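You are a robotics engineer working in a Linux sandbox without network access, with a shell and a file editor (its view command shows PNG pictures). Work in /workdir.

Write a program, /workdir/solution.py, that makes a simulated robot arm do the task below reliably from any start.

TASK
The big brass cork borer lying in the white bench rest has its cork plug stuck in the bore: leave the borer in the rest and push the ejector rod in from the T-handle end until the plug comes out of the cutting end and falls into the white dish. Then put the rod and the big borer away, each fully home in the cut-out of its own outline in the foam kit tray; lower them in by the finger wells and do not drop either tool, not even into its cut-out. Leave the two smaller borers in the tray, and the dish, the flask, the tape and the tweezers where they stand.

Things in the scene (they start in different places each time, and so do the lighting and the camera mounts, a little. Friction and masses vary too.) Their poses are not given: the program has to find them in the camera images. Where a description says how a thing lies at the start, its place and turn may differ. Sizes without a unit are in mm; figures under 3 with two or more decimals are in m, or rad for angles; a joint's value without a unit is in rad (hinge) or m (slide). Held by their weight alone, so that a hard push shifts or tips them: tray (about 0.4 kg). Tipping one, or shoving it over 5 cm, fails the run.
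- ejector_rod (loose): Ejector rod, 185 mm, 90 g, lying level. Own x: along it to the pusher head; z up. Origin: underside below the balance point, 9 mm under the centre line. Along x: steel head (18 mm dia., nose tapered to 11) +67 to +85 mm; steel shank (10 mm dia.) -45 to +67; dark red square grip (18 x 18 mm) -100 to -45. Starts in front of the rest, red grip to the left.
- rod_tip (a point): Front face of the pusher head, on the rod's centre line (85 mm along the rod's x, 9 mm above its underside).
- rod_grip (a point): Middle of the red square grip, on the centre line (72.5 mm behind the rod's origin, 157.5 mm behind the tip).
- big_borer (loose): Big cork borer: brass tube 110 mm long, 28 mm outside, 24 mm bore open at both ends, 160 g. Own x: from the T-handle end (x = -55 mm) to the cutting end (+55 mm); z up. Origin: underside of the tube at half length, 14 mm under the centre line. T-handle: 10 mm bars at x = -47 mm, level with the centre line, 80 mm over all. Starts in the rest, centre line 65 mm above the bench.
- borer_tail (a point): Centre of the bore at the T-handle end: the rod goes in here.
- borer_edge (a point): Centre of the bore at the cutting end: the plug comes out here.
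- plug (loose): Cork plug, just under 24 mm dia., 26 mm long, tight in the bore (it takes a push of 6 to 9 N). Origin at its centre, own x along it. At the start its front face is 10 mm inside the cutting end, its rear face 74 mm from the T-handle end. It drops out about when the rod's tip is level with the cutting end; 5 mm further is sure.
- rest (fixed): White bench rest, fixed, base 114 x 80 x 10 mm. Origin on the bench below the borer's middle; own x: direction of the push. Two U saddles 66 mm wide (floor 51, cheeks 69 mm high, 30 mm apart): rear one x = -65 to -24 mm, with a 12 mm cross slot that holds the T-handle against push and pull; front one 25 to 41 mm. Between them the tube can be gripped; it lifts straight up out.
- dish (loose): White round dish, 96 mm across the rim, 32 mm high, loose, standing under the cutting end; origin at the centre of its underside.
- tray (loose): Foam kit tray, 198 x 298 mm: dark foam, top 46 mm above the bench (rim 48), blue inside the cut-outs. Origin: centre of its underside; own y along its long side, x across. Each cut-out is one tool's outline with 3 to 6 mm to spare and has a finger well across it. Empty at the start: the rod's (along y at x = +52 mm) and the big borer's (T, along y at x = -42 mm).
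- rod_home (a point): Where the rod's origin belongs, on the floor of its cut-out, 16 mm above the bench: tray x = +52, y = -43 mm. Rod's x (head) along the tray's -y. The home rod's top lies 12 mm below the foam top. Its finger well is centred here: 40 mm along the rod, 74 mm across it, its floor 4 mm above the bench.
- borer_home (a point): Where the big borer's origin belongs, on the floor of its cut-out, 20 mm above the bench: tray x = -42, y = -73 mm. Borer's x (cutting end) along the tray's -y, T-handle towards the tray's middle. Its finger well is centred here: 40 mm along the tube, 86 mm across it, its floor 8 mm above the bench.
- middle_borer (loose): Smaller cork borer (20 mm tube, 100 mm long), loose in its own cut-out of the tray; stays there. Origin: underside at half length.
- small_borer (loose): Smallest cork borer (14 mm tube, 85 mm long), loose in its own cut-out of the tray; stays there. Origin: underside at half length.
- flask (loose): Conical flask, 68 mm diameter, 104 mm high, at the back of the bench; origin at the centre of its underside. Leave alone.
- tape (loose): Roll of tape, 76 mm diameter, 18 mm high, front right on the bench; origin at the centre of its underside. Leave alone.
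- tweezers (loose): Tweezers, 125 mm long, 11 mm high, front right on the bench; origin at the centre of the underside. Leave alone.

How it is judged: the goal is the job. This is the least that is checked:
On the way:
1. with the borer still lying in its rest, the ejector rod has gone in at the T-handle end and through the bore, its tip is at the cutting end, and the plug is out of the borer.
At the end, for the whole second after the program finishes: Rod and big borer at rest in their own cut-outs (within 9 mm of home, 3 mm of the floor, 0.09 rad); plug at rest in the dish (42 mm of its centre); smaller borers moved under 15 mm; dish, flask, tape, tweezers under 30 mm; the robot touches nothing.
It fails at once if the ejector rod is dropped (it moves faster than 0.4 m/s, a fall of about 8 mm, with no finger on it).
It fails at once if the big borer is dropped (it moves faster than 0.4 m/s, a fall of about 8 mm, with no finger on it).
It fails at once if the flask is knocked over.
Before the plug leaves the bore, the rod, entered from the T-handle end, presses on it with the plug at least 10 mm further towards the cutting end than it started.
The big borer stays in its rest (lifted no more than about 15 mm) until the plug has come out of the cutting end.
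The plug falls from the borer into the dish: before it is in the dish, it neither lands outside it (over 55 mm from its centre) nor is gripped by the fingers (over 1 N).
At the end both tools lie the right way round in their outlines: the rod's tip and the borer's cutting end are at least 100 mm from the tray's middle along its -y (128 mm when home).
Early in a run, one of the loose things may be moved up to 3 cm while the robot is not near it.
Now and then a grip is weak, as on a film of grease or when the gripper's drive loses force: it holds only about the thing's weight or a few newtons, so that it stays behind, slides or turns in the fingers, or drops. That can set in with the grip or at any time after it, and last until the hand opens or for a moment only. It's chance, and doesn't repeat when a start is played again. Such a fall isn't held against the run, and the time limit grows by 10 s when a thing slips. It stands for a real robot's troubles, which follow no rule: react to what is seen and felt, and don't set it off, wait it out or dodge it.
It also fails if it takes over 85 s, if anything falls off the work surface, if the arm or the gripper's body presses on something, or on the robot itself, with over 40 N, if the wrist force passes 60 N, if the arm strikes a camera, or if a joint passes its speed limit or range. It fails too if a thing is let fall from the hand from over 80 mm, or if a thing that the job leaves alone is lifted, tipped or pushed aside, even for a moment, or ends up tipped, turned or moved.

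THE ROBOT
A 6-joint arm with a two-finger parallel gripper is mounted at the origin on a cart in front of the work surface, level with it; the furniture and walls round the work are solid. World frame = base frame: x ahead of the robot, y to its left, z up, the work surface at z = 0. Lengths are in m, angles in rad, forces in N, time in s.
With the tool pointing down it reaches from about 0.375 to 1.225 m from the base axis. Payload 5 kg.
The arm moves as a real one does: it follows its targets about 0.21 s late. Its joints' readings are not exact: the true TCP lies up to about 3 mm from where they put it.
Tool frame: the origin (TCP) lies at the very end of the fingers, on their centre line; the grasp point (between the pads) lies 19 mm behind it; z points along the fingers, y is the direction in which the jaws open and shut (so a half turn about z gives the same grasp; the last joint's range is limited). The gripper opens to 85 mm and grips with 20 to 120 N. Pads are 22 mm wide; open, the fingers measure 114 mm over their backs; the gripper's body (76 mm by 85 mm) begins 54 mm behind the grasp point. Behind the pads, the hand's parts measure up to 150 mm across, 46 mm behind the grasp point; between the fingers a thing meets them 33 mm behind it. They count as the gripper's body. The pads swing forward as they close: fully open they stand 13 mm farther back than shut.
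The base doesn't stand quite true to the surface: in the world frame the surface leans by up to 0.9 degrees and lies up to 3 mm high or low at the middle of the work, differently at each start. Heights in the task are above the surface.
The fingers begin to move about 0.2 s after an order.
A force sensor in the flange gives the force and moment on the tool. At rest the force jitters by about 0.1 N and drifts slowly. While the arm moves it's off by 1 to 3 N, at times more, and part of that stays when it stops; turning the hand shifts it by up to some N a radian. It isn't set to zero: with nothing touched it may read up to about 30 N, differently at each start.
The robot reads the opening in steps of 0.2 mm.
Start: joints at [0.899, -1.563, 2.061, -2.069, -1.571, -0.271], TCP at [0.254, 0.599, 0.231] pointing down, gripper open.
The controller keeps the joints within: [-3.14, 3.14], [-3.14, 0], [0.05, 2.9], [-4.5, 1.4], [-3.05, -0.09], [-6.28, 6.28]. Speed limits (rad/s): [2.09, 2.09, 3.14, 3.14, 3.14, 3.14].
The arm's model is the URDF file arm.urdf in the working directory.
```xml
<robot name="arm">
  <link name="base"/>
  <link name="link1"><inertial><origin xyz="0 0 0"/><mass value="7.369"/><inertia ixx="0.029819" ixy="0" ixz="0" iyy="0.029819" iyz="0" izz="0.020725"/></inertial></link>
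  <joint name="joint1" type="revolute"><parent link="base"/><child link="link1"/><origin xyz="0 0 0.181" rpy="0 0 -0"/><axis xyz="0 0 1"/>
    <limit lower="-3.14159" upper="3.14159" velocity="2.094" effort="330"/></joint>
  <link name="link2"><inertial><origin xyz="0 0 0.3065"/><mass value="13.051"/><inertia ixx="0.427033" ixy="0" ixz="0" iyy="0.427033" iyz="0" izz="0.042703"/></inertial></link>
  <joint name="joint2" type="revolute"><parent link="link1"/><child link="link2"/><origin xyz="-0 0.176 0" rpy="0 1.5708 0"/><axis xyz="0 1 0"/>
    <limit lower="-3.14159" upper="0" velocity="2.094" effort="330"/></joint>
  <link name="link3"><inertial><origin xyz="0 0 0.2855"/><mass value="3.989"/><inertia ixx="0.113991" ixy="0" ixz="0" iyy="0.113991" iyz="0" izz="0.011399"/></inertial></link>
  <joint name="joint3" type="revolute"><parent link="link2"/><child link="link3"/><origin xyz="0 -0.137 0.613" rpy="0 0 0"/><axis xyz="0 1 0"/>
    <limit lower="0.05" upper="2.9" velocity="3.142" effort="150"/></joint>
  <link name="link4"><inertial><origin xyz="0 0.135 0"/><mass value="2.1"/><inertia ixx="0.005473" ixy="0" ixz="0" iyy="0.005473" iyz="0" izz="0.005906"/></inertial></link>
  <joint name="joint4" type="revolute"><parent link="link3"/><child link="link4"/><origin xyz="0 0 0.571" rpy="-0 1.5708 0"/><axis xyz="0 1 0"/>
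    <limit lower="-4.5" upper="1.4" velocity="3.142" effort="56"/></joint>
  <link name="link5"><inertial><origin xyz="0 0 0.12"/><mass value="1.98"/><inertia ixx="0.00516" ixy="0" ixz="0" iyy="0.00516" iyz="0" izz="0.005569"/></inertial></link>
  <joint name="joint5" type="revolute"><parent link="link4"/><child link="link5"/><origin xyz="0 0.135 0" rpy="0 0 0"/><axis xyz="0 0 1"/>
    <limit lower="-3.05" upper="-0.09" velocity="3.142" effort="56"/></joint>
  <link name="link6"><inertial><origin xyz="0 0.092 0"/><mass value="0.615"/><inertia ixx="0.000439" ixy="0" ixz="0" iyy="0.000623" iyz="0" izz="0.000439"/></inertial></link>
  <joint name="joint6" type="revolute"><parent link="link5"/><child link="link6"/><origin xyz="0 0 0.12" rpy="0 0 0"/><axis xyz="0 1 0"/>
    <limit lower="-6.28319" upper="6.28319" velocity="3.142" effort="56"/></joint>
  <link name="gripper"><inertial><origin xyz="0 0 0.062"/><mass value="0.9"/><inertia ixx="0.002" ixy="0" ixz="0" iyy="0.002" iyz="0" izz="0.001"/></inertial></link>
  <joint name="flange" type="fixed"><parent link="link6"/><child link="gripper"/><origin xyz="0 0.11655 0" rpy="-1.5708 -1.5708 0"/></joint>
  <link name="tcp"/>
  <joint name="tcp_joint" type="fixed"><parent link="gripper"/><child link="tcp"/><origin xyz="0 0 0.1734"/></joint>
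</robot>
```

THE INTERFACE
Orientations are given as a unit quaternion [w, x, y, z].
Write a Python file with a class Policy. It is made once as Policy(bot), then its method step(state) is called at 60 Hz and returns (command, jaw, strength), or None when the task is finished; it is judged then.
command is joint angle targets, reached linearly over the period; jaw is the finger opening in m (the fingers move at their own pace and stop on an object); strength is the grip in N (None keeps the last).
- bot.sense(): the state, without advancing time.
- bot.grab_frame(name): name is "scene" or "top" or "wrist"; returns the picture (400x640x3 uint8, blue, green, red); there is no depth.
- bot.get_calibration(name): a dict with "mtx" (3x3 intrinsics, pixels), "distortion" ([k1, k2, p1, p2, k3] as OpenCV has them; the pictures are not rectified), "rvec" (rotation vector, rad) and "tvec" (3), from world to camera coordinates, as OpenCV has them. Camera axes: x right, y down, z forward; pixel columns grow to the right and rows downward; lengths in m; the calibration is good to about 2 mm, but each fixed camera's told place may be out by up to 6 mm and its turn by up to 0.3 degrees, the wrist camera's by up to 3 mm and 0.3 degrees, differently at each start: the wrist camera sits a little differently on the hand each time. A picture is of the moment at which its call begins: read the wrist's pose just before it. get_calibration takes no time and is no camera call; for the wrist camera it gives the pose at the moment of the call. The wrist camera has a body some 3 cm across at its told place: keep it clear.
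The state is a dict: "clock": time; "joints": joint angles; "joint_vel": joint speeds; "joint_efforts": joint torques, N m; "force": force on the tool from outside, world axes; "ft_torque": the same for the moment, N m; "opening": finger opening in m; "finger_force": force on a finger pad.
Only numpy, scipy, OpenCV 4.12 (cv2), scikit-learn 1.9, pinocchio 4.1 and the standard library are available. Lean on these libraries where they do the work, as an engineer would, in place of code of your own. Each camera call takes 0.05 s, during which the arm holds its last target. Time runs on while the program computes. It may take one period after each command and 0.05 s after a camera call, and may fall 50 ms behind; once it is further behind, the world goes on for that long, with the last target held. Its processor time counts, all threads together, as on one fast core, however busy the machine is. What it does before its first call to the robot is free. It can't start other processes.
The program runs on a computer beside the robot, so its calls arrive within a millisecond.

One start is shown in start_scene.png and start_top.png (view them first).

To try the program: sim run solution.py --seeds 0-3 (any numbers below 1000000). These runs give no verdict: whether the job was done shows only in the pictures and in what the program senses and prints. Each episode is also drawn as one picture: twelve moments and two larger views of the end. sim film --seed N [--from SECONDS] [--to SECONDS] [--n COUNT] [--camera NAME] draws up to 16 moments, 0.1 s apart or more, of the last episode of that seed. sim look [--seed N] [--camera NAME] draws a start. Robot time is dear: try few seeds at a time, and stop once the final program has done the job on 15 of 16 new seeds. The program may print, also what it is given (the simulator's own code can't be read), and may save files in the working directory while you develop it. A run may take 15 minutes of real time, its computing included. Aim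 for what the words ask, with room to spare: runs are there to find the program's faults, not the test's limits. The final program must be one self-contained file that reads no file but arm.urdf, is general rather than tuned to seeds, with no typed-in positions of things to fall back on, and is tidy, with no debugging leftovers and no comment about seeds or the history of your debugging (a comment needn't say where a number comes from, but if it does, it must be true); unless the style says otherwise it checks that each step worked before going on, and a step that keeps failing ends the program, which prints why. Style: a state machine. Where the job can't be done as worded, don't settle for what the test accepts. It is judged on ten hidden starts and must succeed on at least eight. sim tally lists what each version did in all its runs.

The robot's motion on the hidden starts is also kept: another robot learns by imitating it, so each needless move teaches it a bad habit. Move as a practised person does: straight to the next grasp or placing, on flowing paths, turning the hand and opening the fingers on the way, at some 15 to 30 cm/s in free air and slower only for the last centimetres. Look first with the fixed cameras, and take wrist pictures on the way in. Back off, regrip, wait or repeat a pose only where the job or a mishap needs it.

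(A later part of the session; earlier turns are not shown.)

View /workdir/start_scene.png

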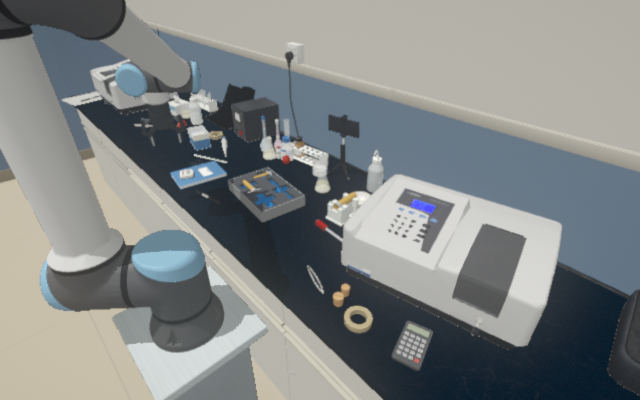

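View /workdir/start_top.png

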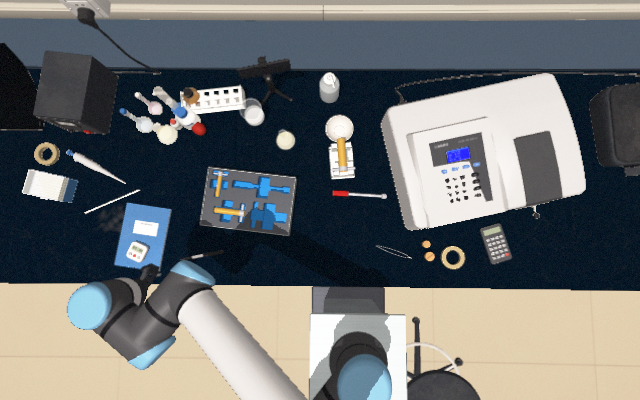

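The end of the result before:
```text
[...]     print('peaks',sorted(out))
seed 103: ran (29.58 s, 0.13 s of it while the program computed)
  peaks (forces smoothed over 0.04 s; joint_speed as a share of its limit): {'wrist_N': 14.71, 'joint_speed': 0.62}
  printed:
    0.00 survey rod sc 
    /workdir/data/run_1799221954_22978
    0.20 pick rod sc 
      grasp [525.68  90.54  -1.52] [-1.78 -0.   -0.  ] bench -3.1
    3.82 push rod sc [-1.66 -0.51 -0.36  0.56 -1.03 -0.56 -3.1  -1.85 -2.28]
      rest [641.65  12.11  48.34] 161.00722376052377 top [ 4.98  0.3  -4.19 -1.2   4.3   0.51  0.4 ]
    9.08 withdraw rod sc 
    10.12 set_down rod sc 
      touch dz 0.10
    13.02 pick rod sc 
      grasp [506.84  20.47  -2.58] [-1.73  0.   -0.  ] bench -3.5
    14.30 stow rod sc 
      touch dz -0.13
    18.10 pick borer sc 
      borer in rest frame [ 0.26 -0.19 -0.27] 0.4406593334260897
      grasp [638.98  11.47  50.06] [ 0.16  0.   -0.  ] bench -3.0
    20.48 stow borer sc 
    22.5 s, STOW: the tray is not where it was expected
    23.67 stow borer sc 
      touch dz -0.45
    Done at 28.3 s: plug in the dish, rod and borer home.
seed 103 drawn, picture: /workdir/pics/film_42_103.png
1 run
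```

```bash
cd /workdir && python - <<E
from dev.replay import *
L,P=load()
sheet(P,20.4,23.7)
trace(L,20.4,22.7,8)
for i,p in enumerate(P):
    if 20.4<p[1]['clock']<23.7:
        v=view(p);s=scene(p);v.hide_held_tool()
        pose=S.inverse(s.camera(v))@s.pose(S.TRAY);e=S.TRAY.edges(S.inverse(pose)[:3,3]*1e3)
        n=v.shows(v.project(S.apply(pose,e[:,:3]*1e-3))).sum()
        f=S.find_edges(v,e,pose,5,s.exposure,None)
        print(i,round(p[1]['clock'],2),n,len(f[0]),s.mean[30])
E
```

View /workdir/pics/m.png

```text
20.40 pick [639.   11.4  50.3] 0.16 v2 [0. 0. 0.] [0. 0. 0.] 27.0 44
20.58 stow [639.   11.5  50.4] 0.16 v4 [ 4.6 -0.9 -8.3] [-0.34 -1.3   0.  ] 26.8 44
20.72 stow [638.7  11.5  53.6] 0.16 v52 [  4.3  -0.1 -10. ] [-0.25 -1.38  0.  ] 26.8 44
20.90 stow [638.9  11.5  68.6] 0.16 v94 [ 3.4 -1.1 -9.1] [-0.24 -1.37 -0.01] 26.8 44
21.03 stow [638.9  11.7  81.6] 0.16 v97 [ 4.4 -0.4 -8.9] [-0.26 -1.4  -0.  ] 26.8 44
21.22 stow [634.3  20.7  94.6] 0.11 v129 [ 5.5 -3.6 -8.5] [-0.53 -1.47  0.01] 26.8 44
21.35 stow [622.6  43.1  96.6] -0.02 v241 [ 5.2 -2.2 -7.6] [-0.46 -1.31 -0.01] 26.8 44
21.53 stow [599.7  86.5  96.9] -0.26 v272 [ 5.4  0.3 -9.1] [-0.37 -1.1   0.01] 26.8 44
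21.67 stow [582.3 119.   97. ] -0.45 v279 [ 2.   0.1 -8.8] [-0.38 -0.96 -0.01] 26.8 44
21.85 stow [558.1 164.1  96.9] -0.70 v275 [  1.8   1.6 -11.1] [-0.35 -0.76 -0.02] 26.8 44
21.98 stow [540.5 196.8  96.9] -0.89 v280 [ 3.9  1.5 -9.1] [-0.29 -0.65  0.  ] 26.8 44
22.17 stow [516.3 241.8  96.9] -1.15 v277 [ 1.1  1.5 -9.9] [-0.17 -0.49 -0.03] 26.8 44
22.30 stow [499.3 273.2  96.5] -1.32 v243 [ 1.   2.  -8.2] [ 0.04 -0.32 -0.01] 26.8 44
22.48 stow [484.5 300.   84.6] -1.48 v145 [ 1.5  2.3 -6.9] [ 0.2  -0.22 -0.04] 26.8 44
22.62 stow [481.3 304.7  68.8] -1.51 v84 [ 2.3  0.9 -9.7] [ 0.08 -0.27 -0.06] 26.8 44
48 20.43 0 0 0.0004868858670710943
49 20.8 0 0 0.0004868858670710943
50 21.1 0 0 0.0004868858670710943
51 21.42 0 0 0.0004868858670710943
52 21.72 0 0 0.0004868858670710943
53 22.02 8 3 0.0004868858670710943
54 22.32 32 22 0.0004868858670710943
55 23.62 111 111 0.0004868858670710943
```

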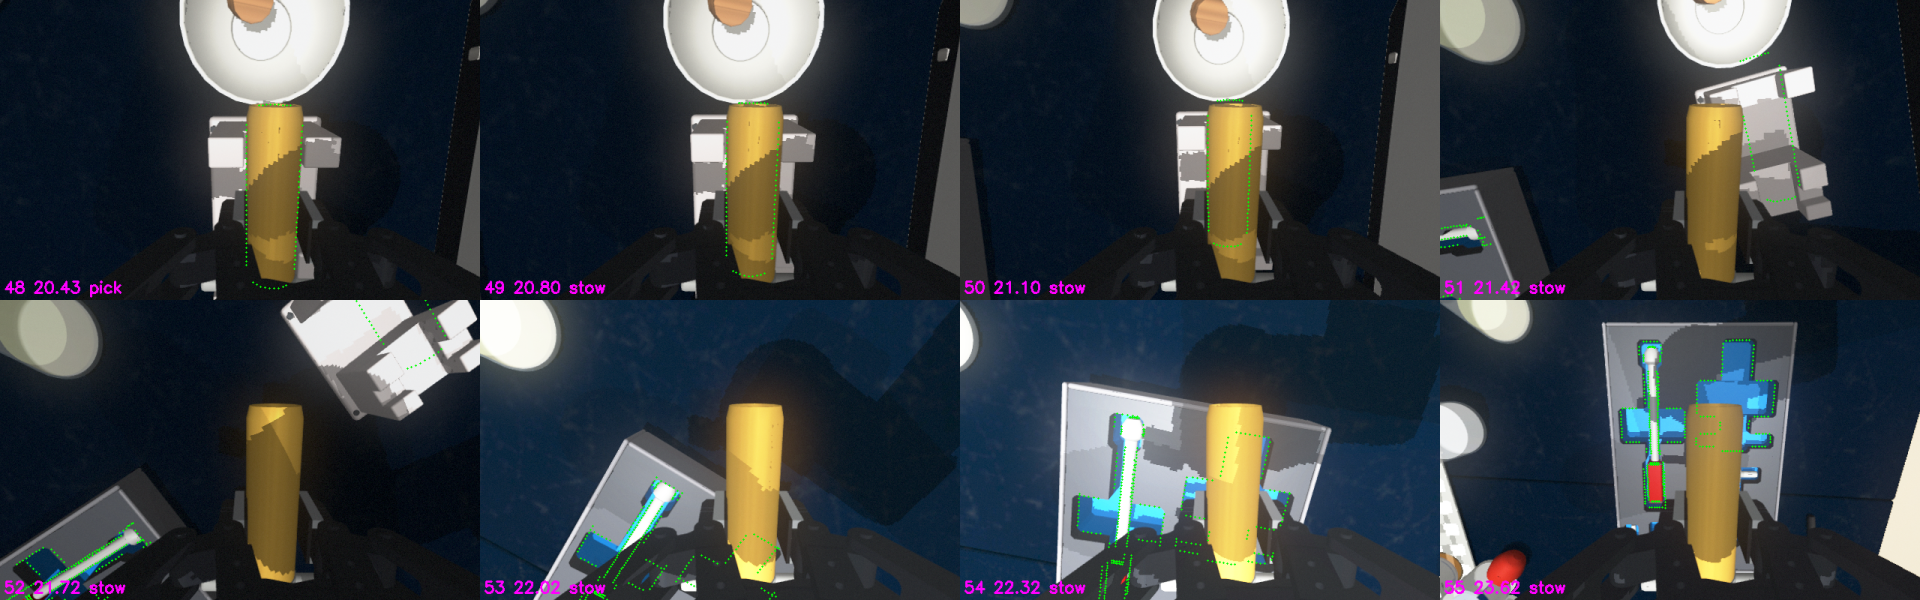

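```bash
cd /workdir && python - <<E
from dev.replay import *
for n in sorted(glob.glob('/workdir/data/run_*'))[-16:]:
    L,P=load(n)
    if not P or len(P[0][5])!=31: continue
    # last stow picture before the borer's pick
    idx=[i for i in range(len(P)-1) if P[i][4]=='stow' and P[i+1][4]=='pick' and P[i][1]['opening']<.035 and P[i][1]['finger_force']<2]
    if not idx: print(n[-12:],'none');continue
    i=idx[-1];p=P[i];s=scene(p);T0=s.pose(S.TRAY)
    s.covariance*=0.01;s.put(S.TRAY,T0,3e-3);v=view(p)
    m,c,e=S.fit_edges(v,S.TRAY.edges,lambda st:S.inverse(s.camera(v,st))@s.pose(S.TRAY,st),s.mean,s.covariance,exposure=s.exposure)
    ok=s.refine(v,S.TRAY);T1=s.pose(S.TRAY);T2=scene(P[-1]).pose(S.TRAY)
    H=S.HOMES[S.BORER]
    d=lambda A,B:(np.round((S.inverse(A@H)@B@H)[:2,3]*1e3,1),round(S.heading(S.inverse(A)@B)*1e3))
    def cnt(lo,hi):
        r=[]
        for j in range(lo,hi):
            q=P[j]
            if q[4]=='stow' and q[1]['finger_force']>5:
                w=view(q);w.hide_held_tool();t=scene(P[j+1]);po=S.inverse(t.camera(w))@t.pose(S.TRAY)
                k=len(S.find_edges(w,S.TRAY.edges(S.inverse(po)[:3,3]*1e3),po,3,t.exposure,None)[0])
                if k>10:r.append(k)
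        return r
    print(n[-12:],ok,len(e),s.sure(S.TRAY),'lag %.0f'%(s.mean[30]*1e3),'rodcarry->after',d(T0,T1),'after->final',d(T1,T2),cnt(0,i),cnt(i,len(P)-1))
E
```

```text
221313_39802 True 99 True lag 9 rodcarry->after (array([0.1, 0.4]), 0) after->final (array([ 0.2, -0.5]), 5) [33, 79] [30]
221313_63848 True 101 True lag 0 rodcarry->after (array([-0.1,  0.3]), 1) after->final (array([-0. , -0.1]), 0) [45, 76] []
221314_71164 True 97 True lag -1 rodcarry->after (array([0.2, 0.3]), 2) after->final (array([-0.5, -0.4]), -2) [42, 66] [28]
221319_87760 True 95 True lag 10 rodcarry->after (array([ 0.5, -0.1]), 1) after->final (array([ 0. , -0.5]), 7) [23, 77] [18, 37]
221954_22978 True 95 True lag 0 rodcarry->after (array([0.1, 0.3]), 1) after->final (array([-0.1, -0.2]), 1) [20, 67] [22, 111, 111, 104, 82, 70, 78, 75, 53, 56]
```

```bash
cd /workdir && python - <<'E'
s=open('solution.py').read()
a="""        self.scene.put(TRAY, self.scene.pose(TRAY), spread=3 * MM)
        carry ="""
b="""        # A held borer hides most of the tray, so it relies on the look after the rod's stowing.
        known = self.tool is BORER and self.scene.sure(TRAY)
        self.scene.put(TRAY, self.scene.pose(TRAY), spread=(1 if known else 3) * MM)
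        carry ="""
assert s.count(a)==1;s=s.replace(a,b)
a="""        view = yield from self.glance()
        if not self.lies_at_home(view):
            raise Mishap(f"the {self.tool.name} is not seated"""
b="""        view = yield from self.glance()
        self.scene.put(TRAY, self.scene.pose(TRAY), spread=3 * MM)
        self.scene.refine(view, TRAY)
        if not self.lies_at_home(view):
            raise Mishap(f"the {self.tool.name} is not seated"""
assert s.count(a)==1;s=s.replace(a,b)
open('solution.py','w').write(s)
E
python - <<E
from dev.replay import *
for n in sorted(glob.glob('/workdir/data/run_*'))[-5:]:
    L,P=load(n)
    p=P[-1];o=pol(p);s=o.scene;T0=s.pose(S.TRAY);s.covariance*=.01;s.put(S.TRAY,T0,3e-3);ok=s.refine(view(p),S.TRAY);o.tool=S.BORER
    print(ok,(S.inverse(T0)@s.pose(S.TRAY))[:2,3]*1e3,o.lies_at_home(view(p)))
E
time sim run solution.py --seeds 103-106
```

```text
True [0.76 0.18] True
True [-0.15  0.23] True
True [ 0.12 -0.16] True
True [ 1.12 -0.2 ] True
True [0.3  0.05] True
seed 103: ran (26.05 s, 0.1 s of it while the program computed)
  peaks (forces smoothed over 0.04 s; joint_speed as a share of its limit): {'wrist_N': 15.07, 'joint_speed': 0.62}
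  printed:
    Done at 24.8 s: plug in the dish, rod and borer home.
seed 104: ran (24.08 s, 0.1 s of it while the program computed)
  peaks (forces smoothed over 0.04 s; joint_speed as a share of its limit): {'wrist_N': 13.69, 'joint_speed': 0.65}
  printed:
    Done at 22.8 s: plug in the dish, rod and borer home.
seed 105: ran (25.48 s, 0.08 s of it while the program computed)
  peaks (forces smoothed over 0.04 s; joint_speed as a share of its limit): {'wrist_N': 10.04, 'joint_speed': 0.59}
  printed:
    Done at 24.2 s: plug in the dish, rod and borer home.
seed 106: ran (38.58 s, 0.16 s of it while the program computed)
  peaks (forces smoothed over 0.04 s; joint_speed as a share of its limit): {'wrist_N': 18.02, 'joint_speed': 0.57}
  printed:
    4.1 s, PUSH: the rod has moved in the fingers
    10.8 s, PUSH: ran into something
    Done at 37.3 s: plug in the dish, rod and borer home.
seed 103 drawn, picture: /workdir/pics/film_46_103.png
seed 104 drawn, picture: /workdir/pics/film_46_104.png
seed 105 drawn, picture: /workdir/pics/film_46_105.png
seed 106 drawn, picture: /workdir/pics/film_46_106.png
4 run

real	6m13.475s
user	0m0.074s
sys	0m0.012s
```

View /workdir/pics/film_46_106.png

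```bash
cd /workdir && cat > dev/ends.py <<'E'
import sys,glob,cv2,numpy as np,re
ims=[]
for s in sys.argv[1:]:
    f=max(glob.glob(f'/workdir/pics/film_*_{s}.png'),key=lambda n:int(n.split('_')[1]))
    im=cv2.imread(f)[675:];im=np.hstack([im[:,40:480],im[60:400,720:1060].repeat(1,0)[:340] if 0 else cv2.resize(im[90:340,720:1020],(540,450))])
    cv2.putText(im,s,(5,440),0,1,(255,0,255),2);ims.append(im)
while len(ims)%2:ims.append(0*ims[0])
cv2.imwrite('/workdir/pics/m.png',np.vstack([np.hstack(ims[i:i+2]) for i in range(0,len(ims),2)]))
E
python -m dev.ends 103 104 105 106; sim run dev/dbg.py --seeds 106 | tail -60
```

View /workdir/pics/m.png

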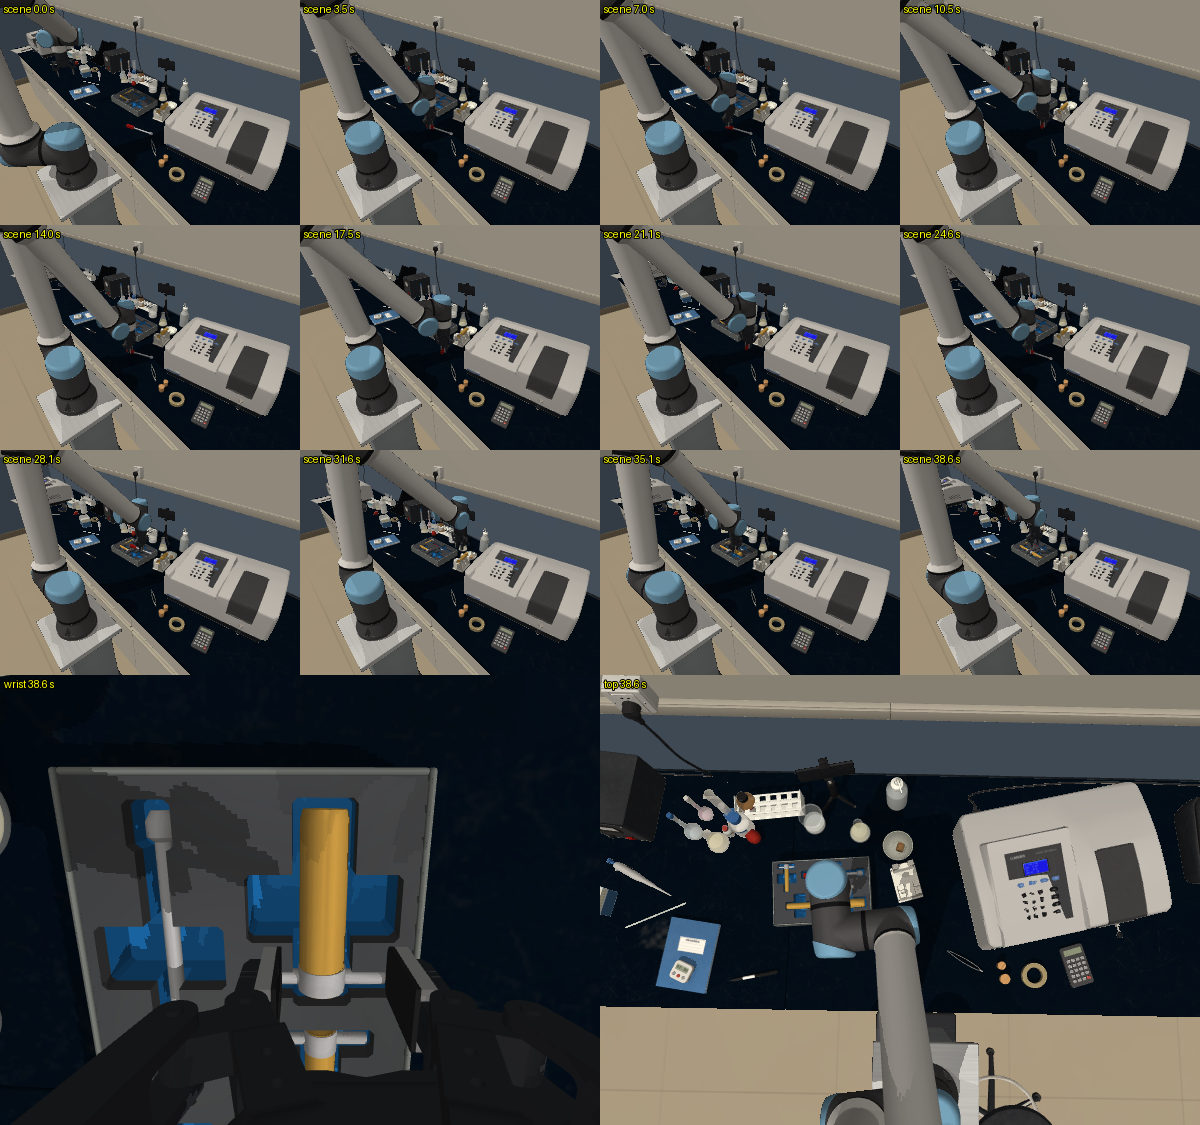

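```text
seed 106: ran (25.46 s, 0.09 s of it while the program computed)
  peaks (forces smoothed over 0.04 s; joint_speed as a share of its limit): {'wrist_N': 16.54, 'joint_speed': 0.57}
  printed:
    0.00 survey rod sc 
    /workdir/data/run_1799222547_98581
    0.21 pick rod sc 
      grasp [406.99 114.21   0.21] [-1.2   0.    0.01] bench -1.3
    3.66 push rod sc [-0.84  0.54  0.85  0.18 -0.1   0.33 -2.22  1.27  6.33]
      rest [648.92  69.31  48.13] 274.4912249171447 top [-1.49 -0.8   0.47  0.19 -1.42 -1.08  1.27]
    8.62 withdraw rod sc 
    9.66 set_down rod sc 
      touch dz 0.36
    12.22 pick rod sc 
      grasp [433.35  46.73  -1.2 ] [-1.2  0.   0. ] bench -2.2
    13.54 stow rod sc 
      touch dz -0.29
    17.32 pick borer sc 
      borer in rest frame [1.31 0.33 3.02] -1.4538563585174356
      grasp [647.2   69.15  53.12] [ 0.27  0.01 -0.01] bench 0.1
    19.82 stow borer sc 
      touch dz -0.30
    Done at 24.2 s: plug in the dish, rod and borer home.
seed 106 drawn, picture: /workdir/pics/film_47_106.png
1 run
```

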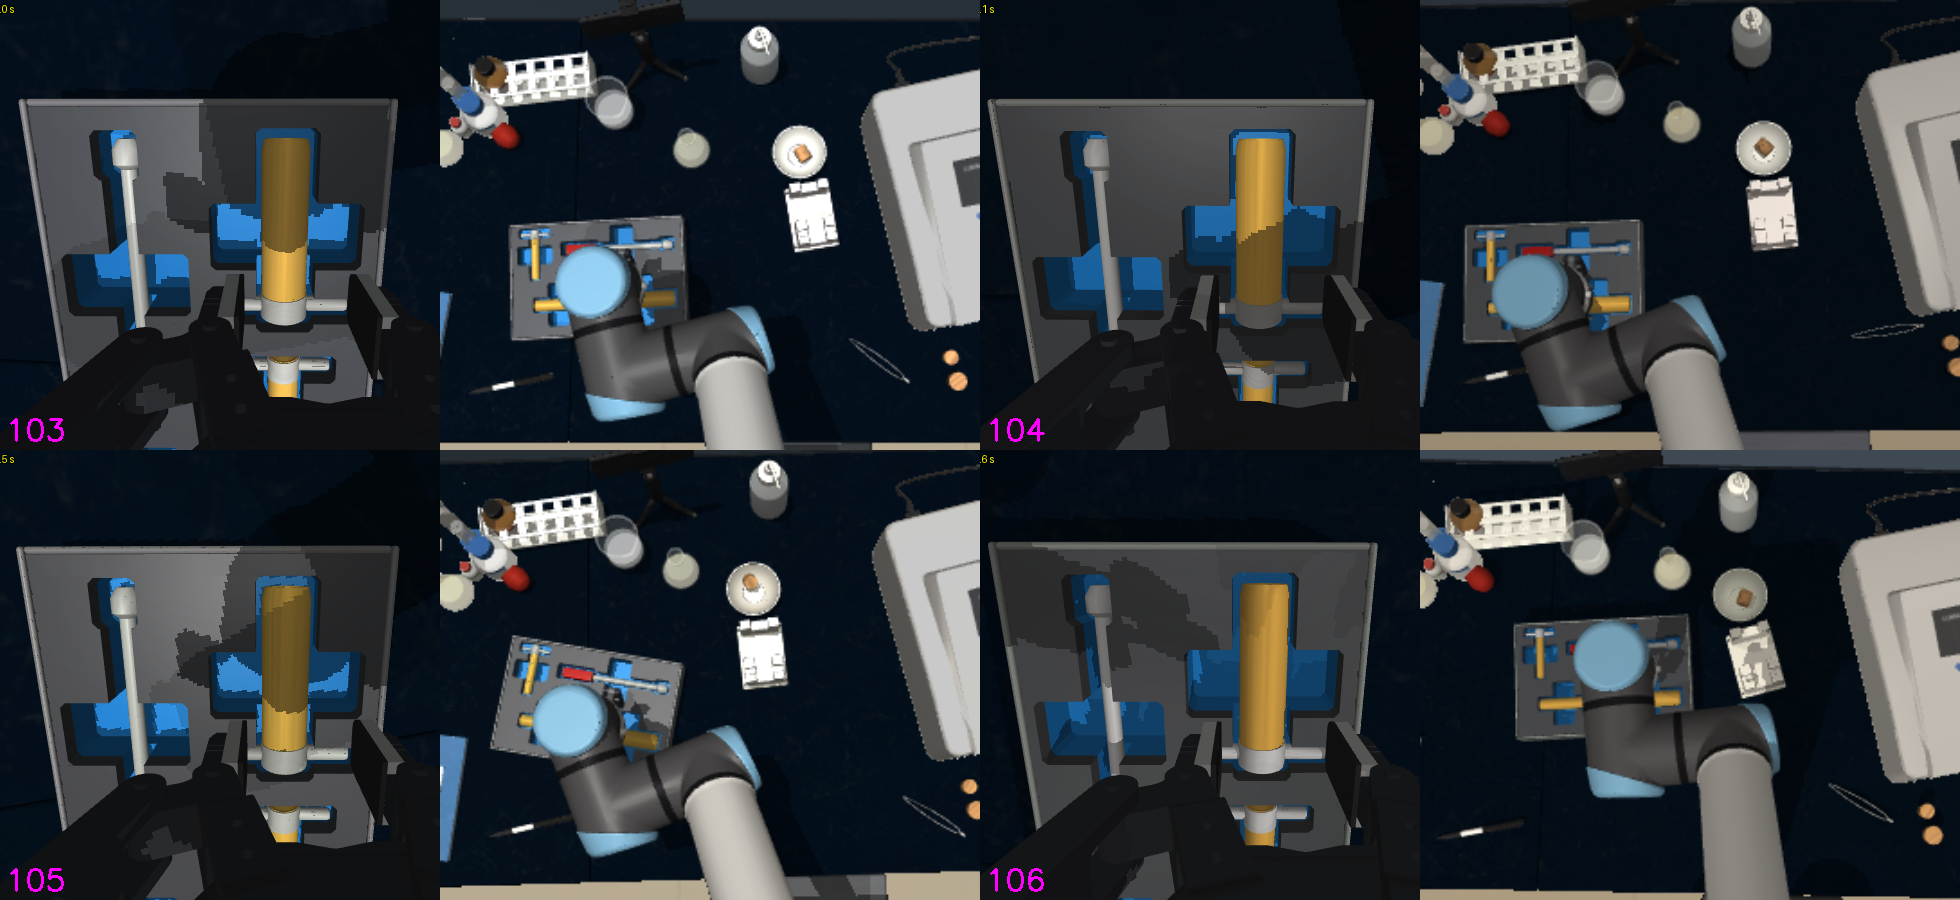

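```bash
cd /workdir && python - <<E
from dev.replay import *
L,P=load()
for i,p in enumerate(P):
    s=scene(p)
    if p[1]['clock']<4 or 13<p[1]['clock']<20.5: print(i,p[0],'%.2f'%p[1]['clock'],p[4],'bench',s.mean[6:9]*1e3,'z tray,rod,borer',np.array([s.pose(x)[2,3] for x in (S.TRAY,S.ROD,S.BORER)])*1e3-[0,0,51],'lag %.1f'%(s.mean[30]*1e3))
trace(L,5.6,8.4,4)
sheet(P,0,8.7,cols=5,k=.6)
E
```

View /workdir/pics/m.png

```text
0 top 0.00 survey bench [0. 0. 0.] z tray,rod,borer [  0.   0. -51.] lag 4.0
1 wrist 0.05 survey bench [0. 0. 0.] z tray,rod,borer [0. 0. 0.] lag 4.0
2 wrist 0.23 pick bench [0. 0. 0.] z tray,rod,borer [0. 0. 0.] lag 4.0
3 wrist 0.53 pick bench [0. 0. 0.] z tray,rod,borer [0. 0. 0.] lag 4.0
4 wrist 0.82 pick bench [0. 0. 0.] z tray,rod,borer [0. 0. 0.] lag 4.0
5 wrist 1.12 pick bench [0. 0. 0.] z tray,rod,borer [0. 0. 0.] lag 4.0
6 wrist 1.43 pick bench [0. 0. 0.] z tray,rod,borer [0. 0. 0.] lag 4.0
7 wrist 1.74 pick bench [0. 0. 0.] z tray,rod,borer [0. 0. 0.] lag 4.0
8 wrist 2.04 pick bench [-0.35 -1.06  0.21] z tray,rod,borer [-0.54 -0.22 -0.28] lag 4.1
9 top 2.12 pick bench [-2.42 -0.71 -1.48] z tray,rod,borer [-2.49 -2.55 -2.24] lag 3.6
10 wrist 2.34 pick bench [-2.02  1.65 -4.97] z tray,rod,borer [-1.53 -2.83 -1.7 ] lag 2.8
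11 wrist 2.56 pick bench [-1.04  1.74  0.09] z tray,rod,borer [-0.74 -1.2  -1.17] lag 2.5
12 wrist 3.61 pick bench [-2.22  1.27  6.33] z tray,rod,borer [-2.24 -1.55 -2.87] lag 1.3
13 wrist 3.98 push bench [-2.22  1.27  6.33] z tray,rod,borer [-2.24 -1.55 -2.87] lag 1.3
33 wrist 13.49 pick bench [-2.18  4.97  3.86] z tray,rod,borer [-1.42 -2.2  -2.88] lag 1.4
34 wrist 13.88 stow bench [-2.18  4.97  3.86] z tray,rod,borer [-1.42 -2.2  -2.88] lag 1.4
35 wrist 14.18 stow bench [-2.18  4.97  3.86] z tray,rod,borer [-1.42 -2.2  -2.88] lag 1.4
36 wrist 14.49 stow bench [-2.18  4.97  3.86] z tray,rod,borer [-1.42 -2.2  -2.88] lag 1.4
37 wrist 14.79 stow bench [-2.18  4.97  3.86] z tray,rod,borer [-1.42 -2.2  -2.88] lag 1.4
38 wrist 15.11 stow bench [-2.18  4.97  3.86] z tray,rod,borer [-1.42 -2.2  -2.88] lag 1.4
39 wrist 15.41 stow bench [-0.43  9.75 -4.02] z tray,rod,borer [ 1.58 -1.96 -0.8 ] lag 1.4
40 wrist 17.27 stow bench [-0.12 10.1  -6.65] z tray,rod,borer [ 2.05 18.03 -0.28] lag 1.4
41 wrist 17.34 pick bench [-0.05  9.23 -7.6 ] z tray,rod,borer [ 2.02 18.07 -0.07] lag 1.5
42 wrist 17.64 pick bench [-0.05  9.23 -7.6 ] z tray,rod,borer [ 2.02 18.07 -0.07] lag 1.5
43 wrist 17.94 pick bench [-0.05  9.23 -7.6 ] z tray,rod,borer [ 2.02 18.07 -0.07] lag 1.5
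44 wrist 18.24 pick bench [-0.05  9.23 -7.6 ] z tray,rod,borer [ 2.02 18.07 -0.07] lag 1.5
45 wrist 18.56 pick bench [ 0.04  8.52 -7.93] z tray,rod,borer [ 1.98 18.09  0.15] lag 1.4
46 wrist 19.77 pick bench [ 0.04  8.54 -7.92] z tray,rod,borer [ 1.98 18.09  0.15] lag 1.4
47 wrist 20.14 stow bench [ 0.04  8.54 -7.92] z tray,rod,borer [ 1.98 18.09  0.15] lag 1.4
48 wrist 20.44 stow bench [ 0.04  8.54 -7.92] z tray,rod,borer [ 1.98 18.09  0.15] lag 1.4
5.61 push [426.1   7.   56.3] 0.27 v38 [0. 0. 0.] [0. 0. 0.] 15.7 88
5.67 push [428.7   7.5  56.3] 0.27 v40 [-0.7 -0.2  1.3] [ 0.01 -0.   -0.  ] 15.7 88
5.74 push [431.3   8.1  56.3] 0.27 v39 [-0.9 -0.6  0.6] [ 0.01  0.   -0.02] 15.7 88
5.86 push [435.8   9.3  56.2] 0.27 v38 [-0.3 -0.8  1.5] [-0.04  0.    0.01] 15.7 88
5.92 push [438.4  10.   56.2] 0.27 v40 [ 0.6 -1.4  0.6] [0.   0.03 0.  ] 15.7 88
5.99 push [440.9  10.7  56.2] 0.27 v40 [ 0.2 -0.9  0.3] [0.02 0.02 0.01] 15.7 88
6.06 push [443.5  11.5  56.2] 0.27 v40 [-0.2 -2.   0.6] [ 0.01 -0.    0.02] 15.7 88
6.17 push [448.4  12.8  56.1] 0.27 v47 [ 0.2 -1.   0.7] [-0.    0.04  0.02] 15.7 88
6.24 push [452.   13.9  56.1] 0.27 v68 [ 0.5 -1.3  0.5] [-0.01  0.07  0.02] 15.7 88
6.31 push [457.   15.2  56.1] 0.27 v86 [-0.8 -1.3  1.8] [0.   0.04 0.01] 15.7 88
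6.38 push [463.1  16.9  56.1] 0.27 v101 [ 0.2 -1.5  0.8] [0.   0.01 0.01] 15.7 88
6.49 push [475.   20.1  56.2] 0.27 v107 [-1.1 -2.   1. ] [ 0.   -0.01  0.01] 15.7 88
6.56 push [481.9  22.1  56.1] 0.27 v109 [-0.8 -1.   0.1] [ 0.   -0.01 -0.01] 15.7 88
6.62 push [489.   24.   56.1] 0.27 v111 [-0.2 -0.3  1.3] [ 0.02 -0.03 -0.  ] 15.7 88
6.74 push [500.7  27.3  56. ] 0.27 v93 [ 0.9 -0.4  1.1] [ 0.05 -0.14  0.01] 15.7 88
6.81 push [505.9  28.8  56. ] 0.27 v73 [ 0.6 -0.1  2.4] [ 0.05 -0.12 -0.01] 15.7 88
6.88 push [510.   30.   55.9] 0.27 v55 [-0.2 -1.   1.8] [ 0.03 -0.12  0.01] 15.7 88
6.99 push [515.3  31.6  55.9] 0.27 v43 [ 0.7 -0.8  1.3] [ 0.04 -0.1   0.01] 15.7 88
7.06 push [517.7  32.3  55.7] 0.27 v35 [-4.7 -2.7  2.1] [-0.33  1.07 -0.02] 15.7 88
7.17 push [522.1  33.7  55.5] 0.27 v39 [-5.1 -2.4  2.9] [-0.34  1.03 -0.05] 15.7 88
7.24 push [524.7  34.4  55.5] 0.27 v41 [-5.3 -1.8  2.3] [-0.35  1.   -0.04] 15.7 88
7.36 push [529.2  35.7  55.5] 0.27 v38 [-4.5 -1.4  3. ] [-0.33  0.99 -0.03] 15.7 88
7.42 push [531.8  36.4  55.5] 0.27 v39 [-4.2 -2.1  3. ] [-0.35  0.98 -0.03] 15.7 88
7.54 push [536.3  37.6  55.5] 0.27 v40 [-3.8 -1.6  2.8] [-0.3   0.93 -0.03] 15.7 88
7.61 push [538.9  38.4  55.5] 0.27 v42 [-4.2 -1.8  3.1] [-0.28  0.79 -0.02] 15.7 88
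7.67 push [541.5  39.1  55.5] 0.27 v42 [-2.2 -1.8  3.2] [-0.16  0.48 -0.01] 15.7 88
7.79 push [546.2  40.4  55.6] 0.27 v41 [ 0.1 -1.4  2.2] [ 0.06 -0.13  0.01] 15.7 88
7.86 push [548.9  41.1  55.6] 0.27 v41 [-0.6 -0.9  1.3] [ 0.01 -0.04 -0.01] 15.7 88
7.97 push [553.1  42.3  55.5] 0.27 v34 [-0.2 -0.5  0.9] [ 0.02 -0.08  0.03] 15.7 89
8.04 push [554.9  42.8  55.5] 0.27 v23 [ 0.2 -0.6  1.4] [ 0.04 -0.06  0.02] 15.7 89
8.16 push [556.4  43.2  55.5] 0.27 v5 [ 0.2 -0.6  1.1] [ 0.03 -0.05  0.01] 15.7 89
8.22 push [556.6  43.3  55.5] 0.27 v2 [ 0.2 -0.7  0.9] [ 0.02 -0.05  0.01] 15.7 89
8.29 push [556.7  43.3  55.5] 0.27 v2 [ 0.4 -1.   0.8] [ 0.02 -0.04  0.02] 15.7 89
8.36 push [556.7  43.4  55.5] 0.27 v1 [ 0.1 -0.7  1.2] [ 0.01 -0.04  0.02] 15.7 89
```

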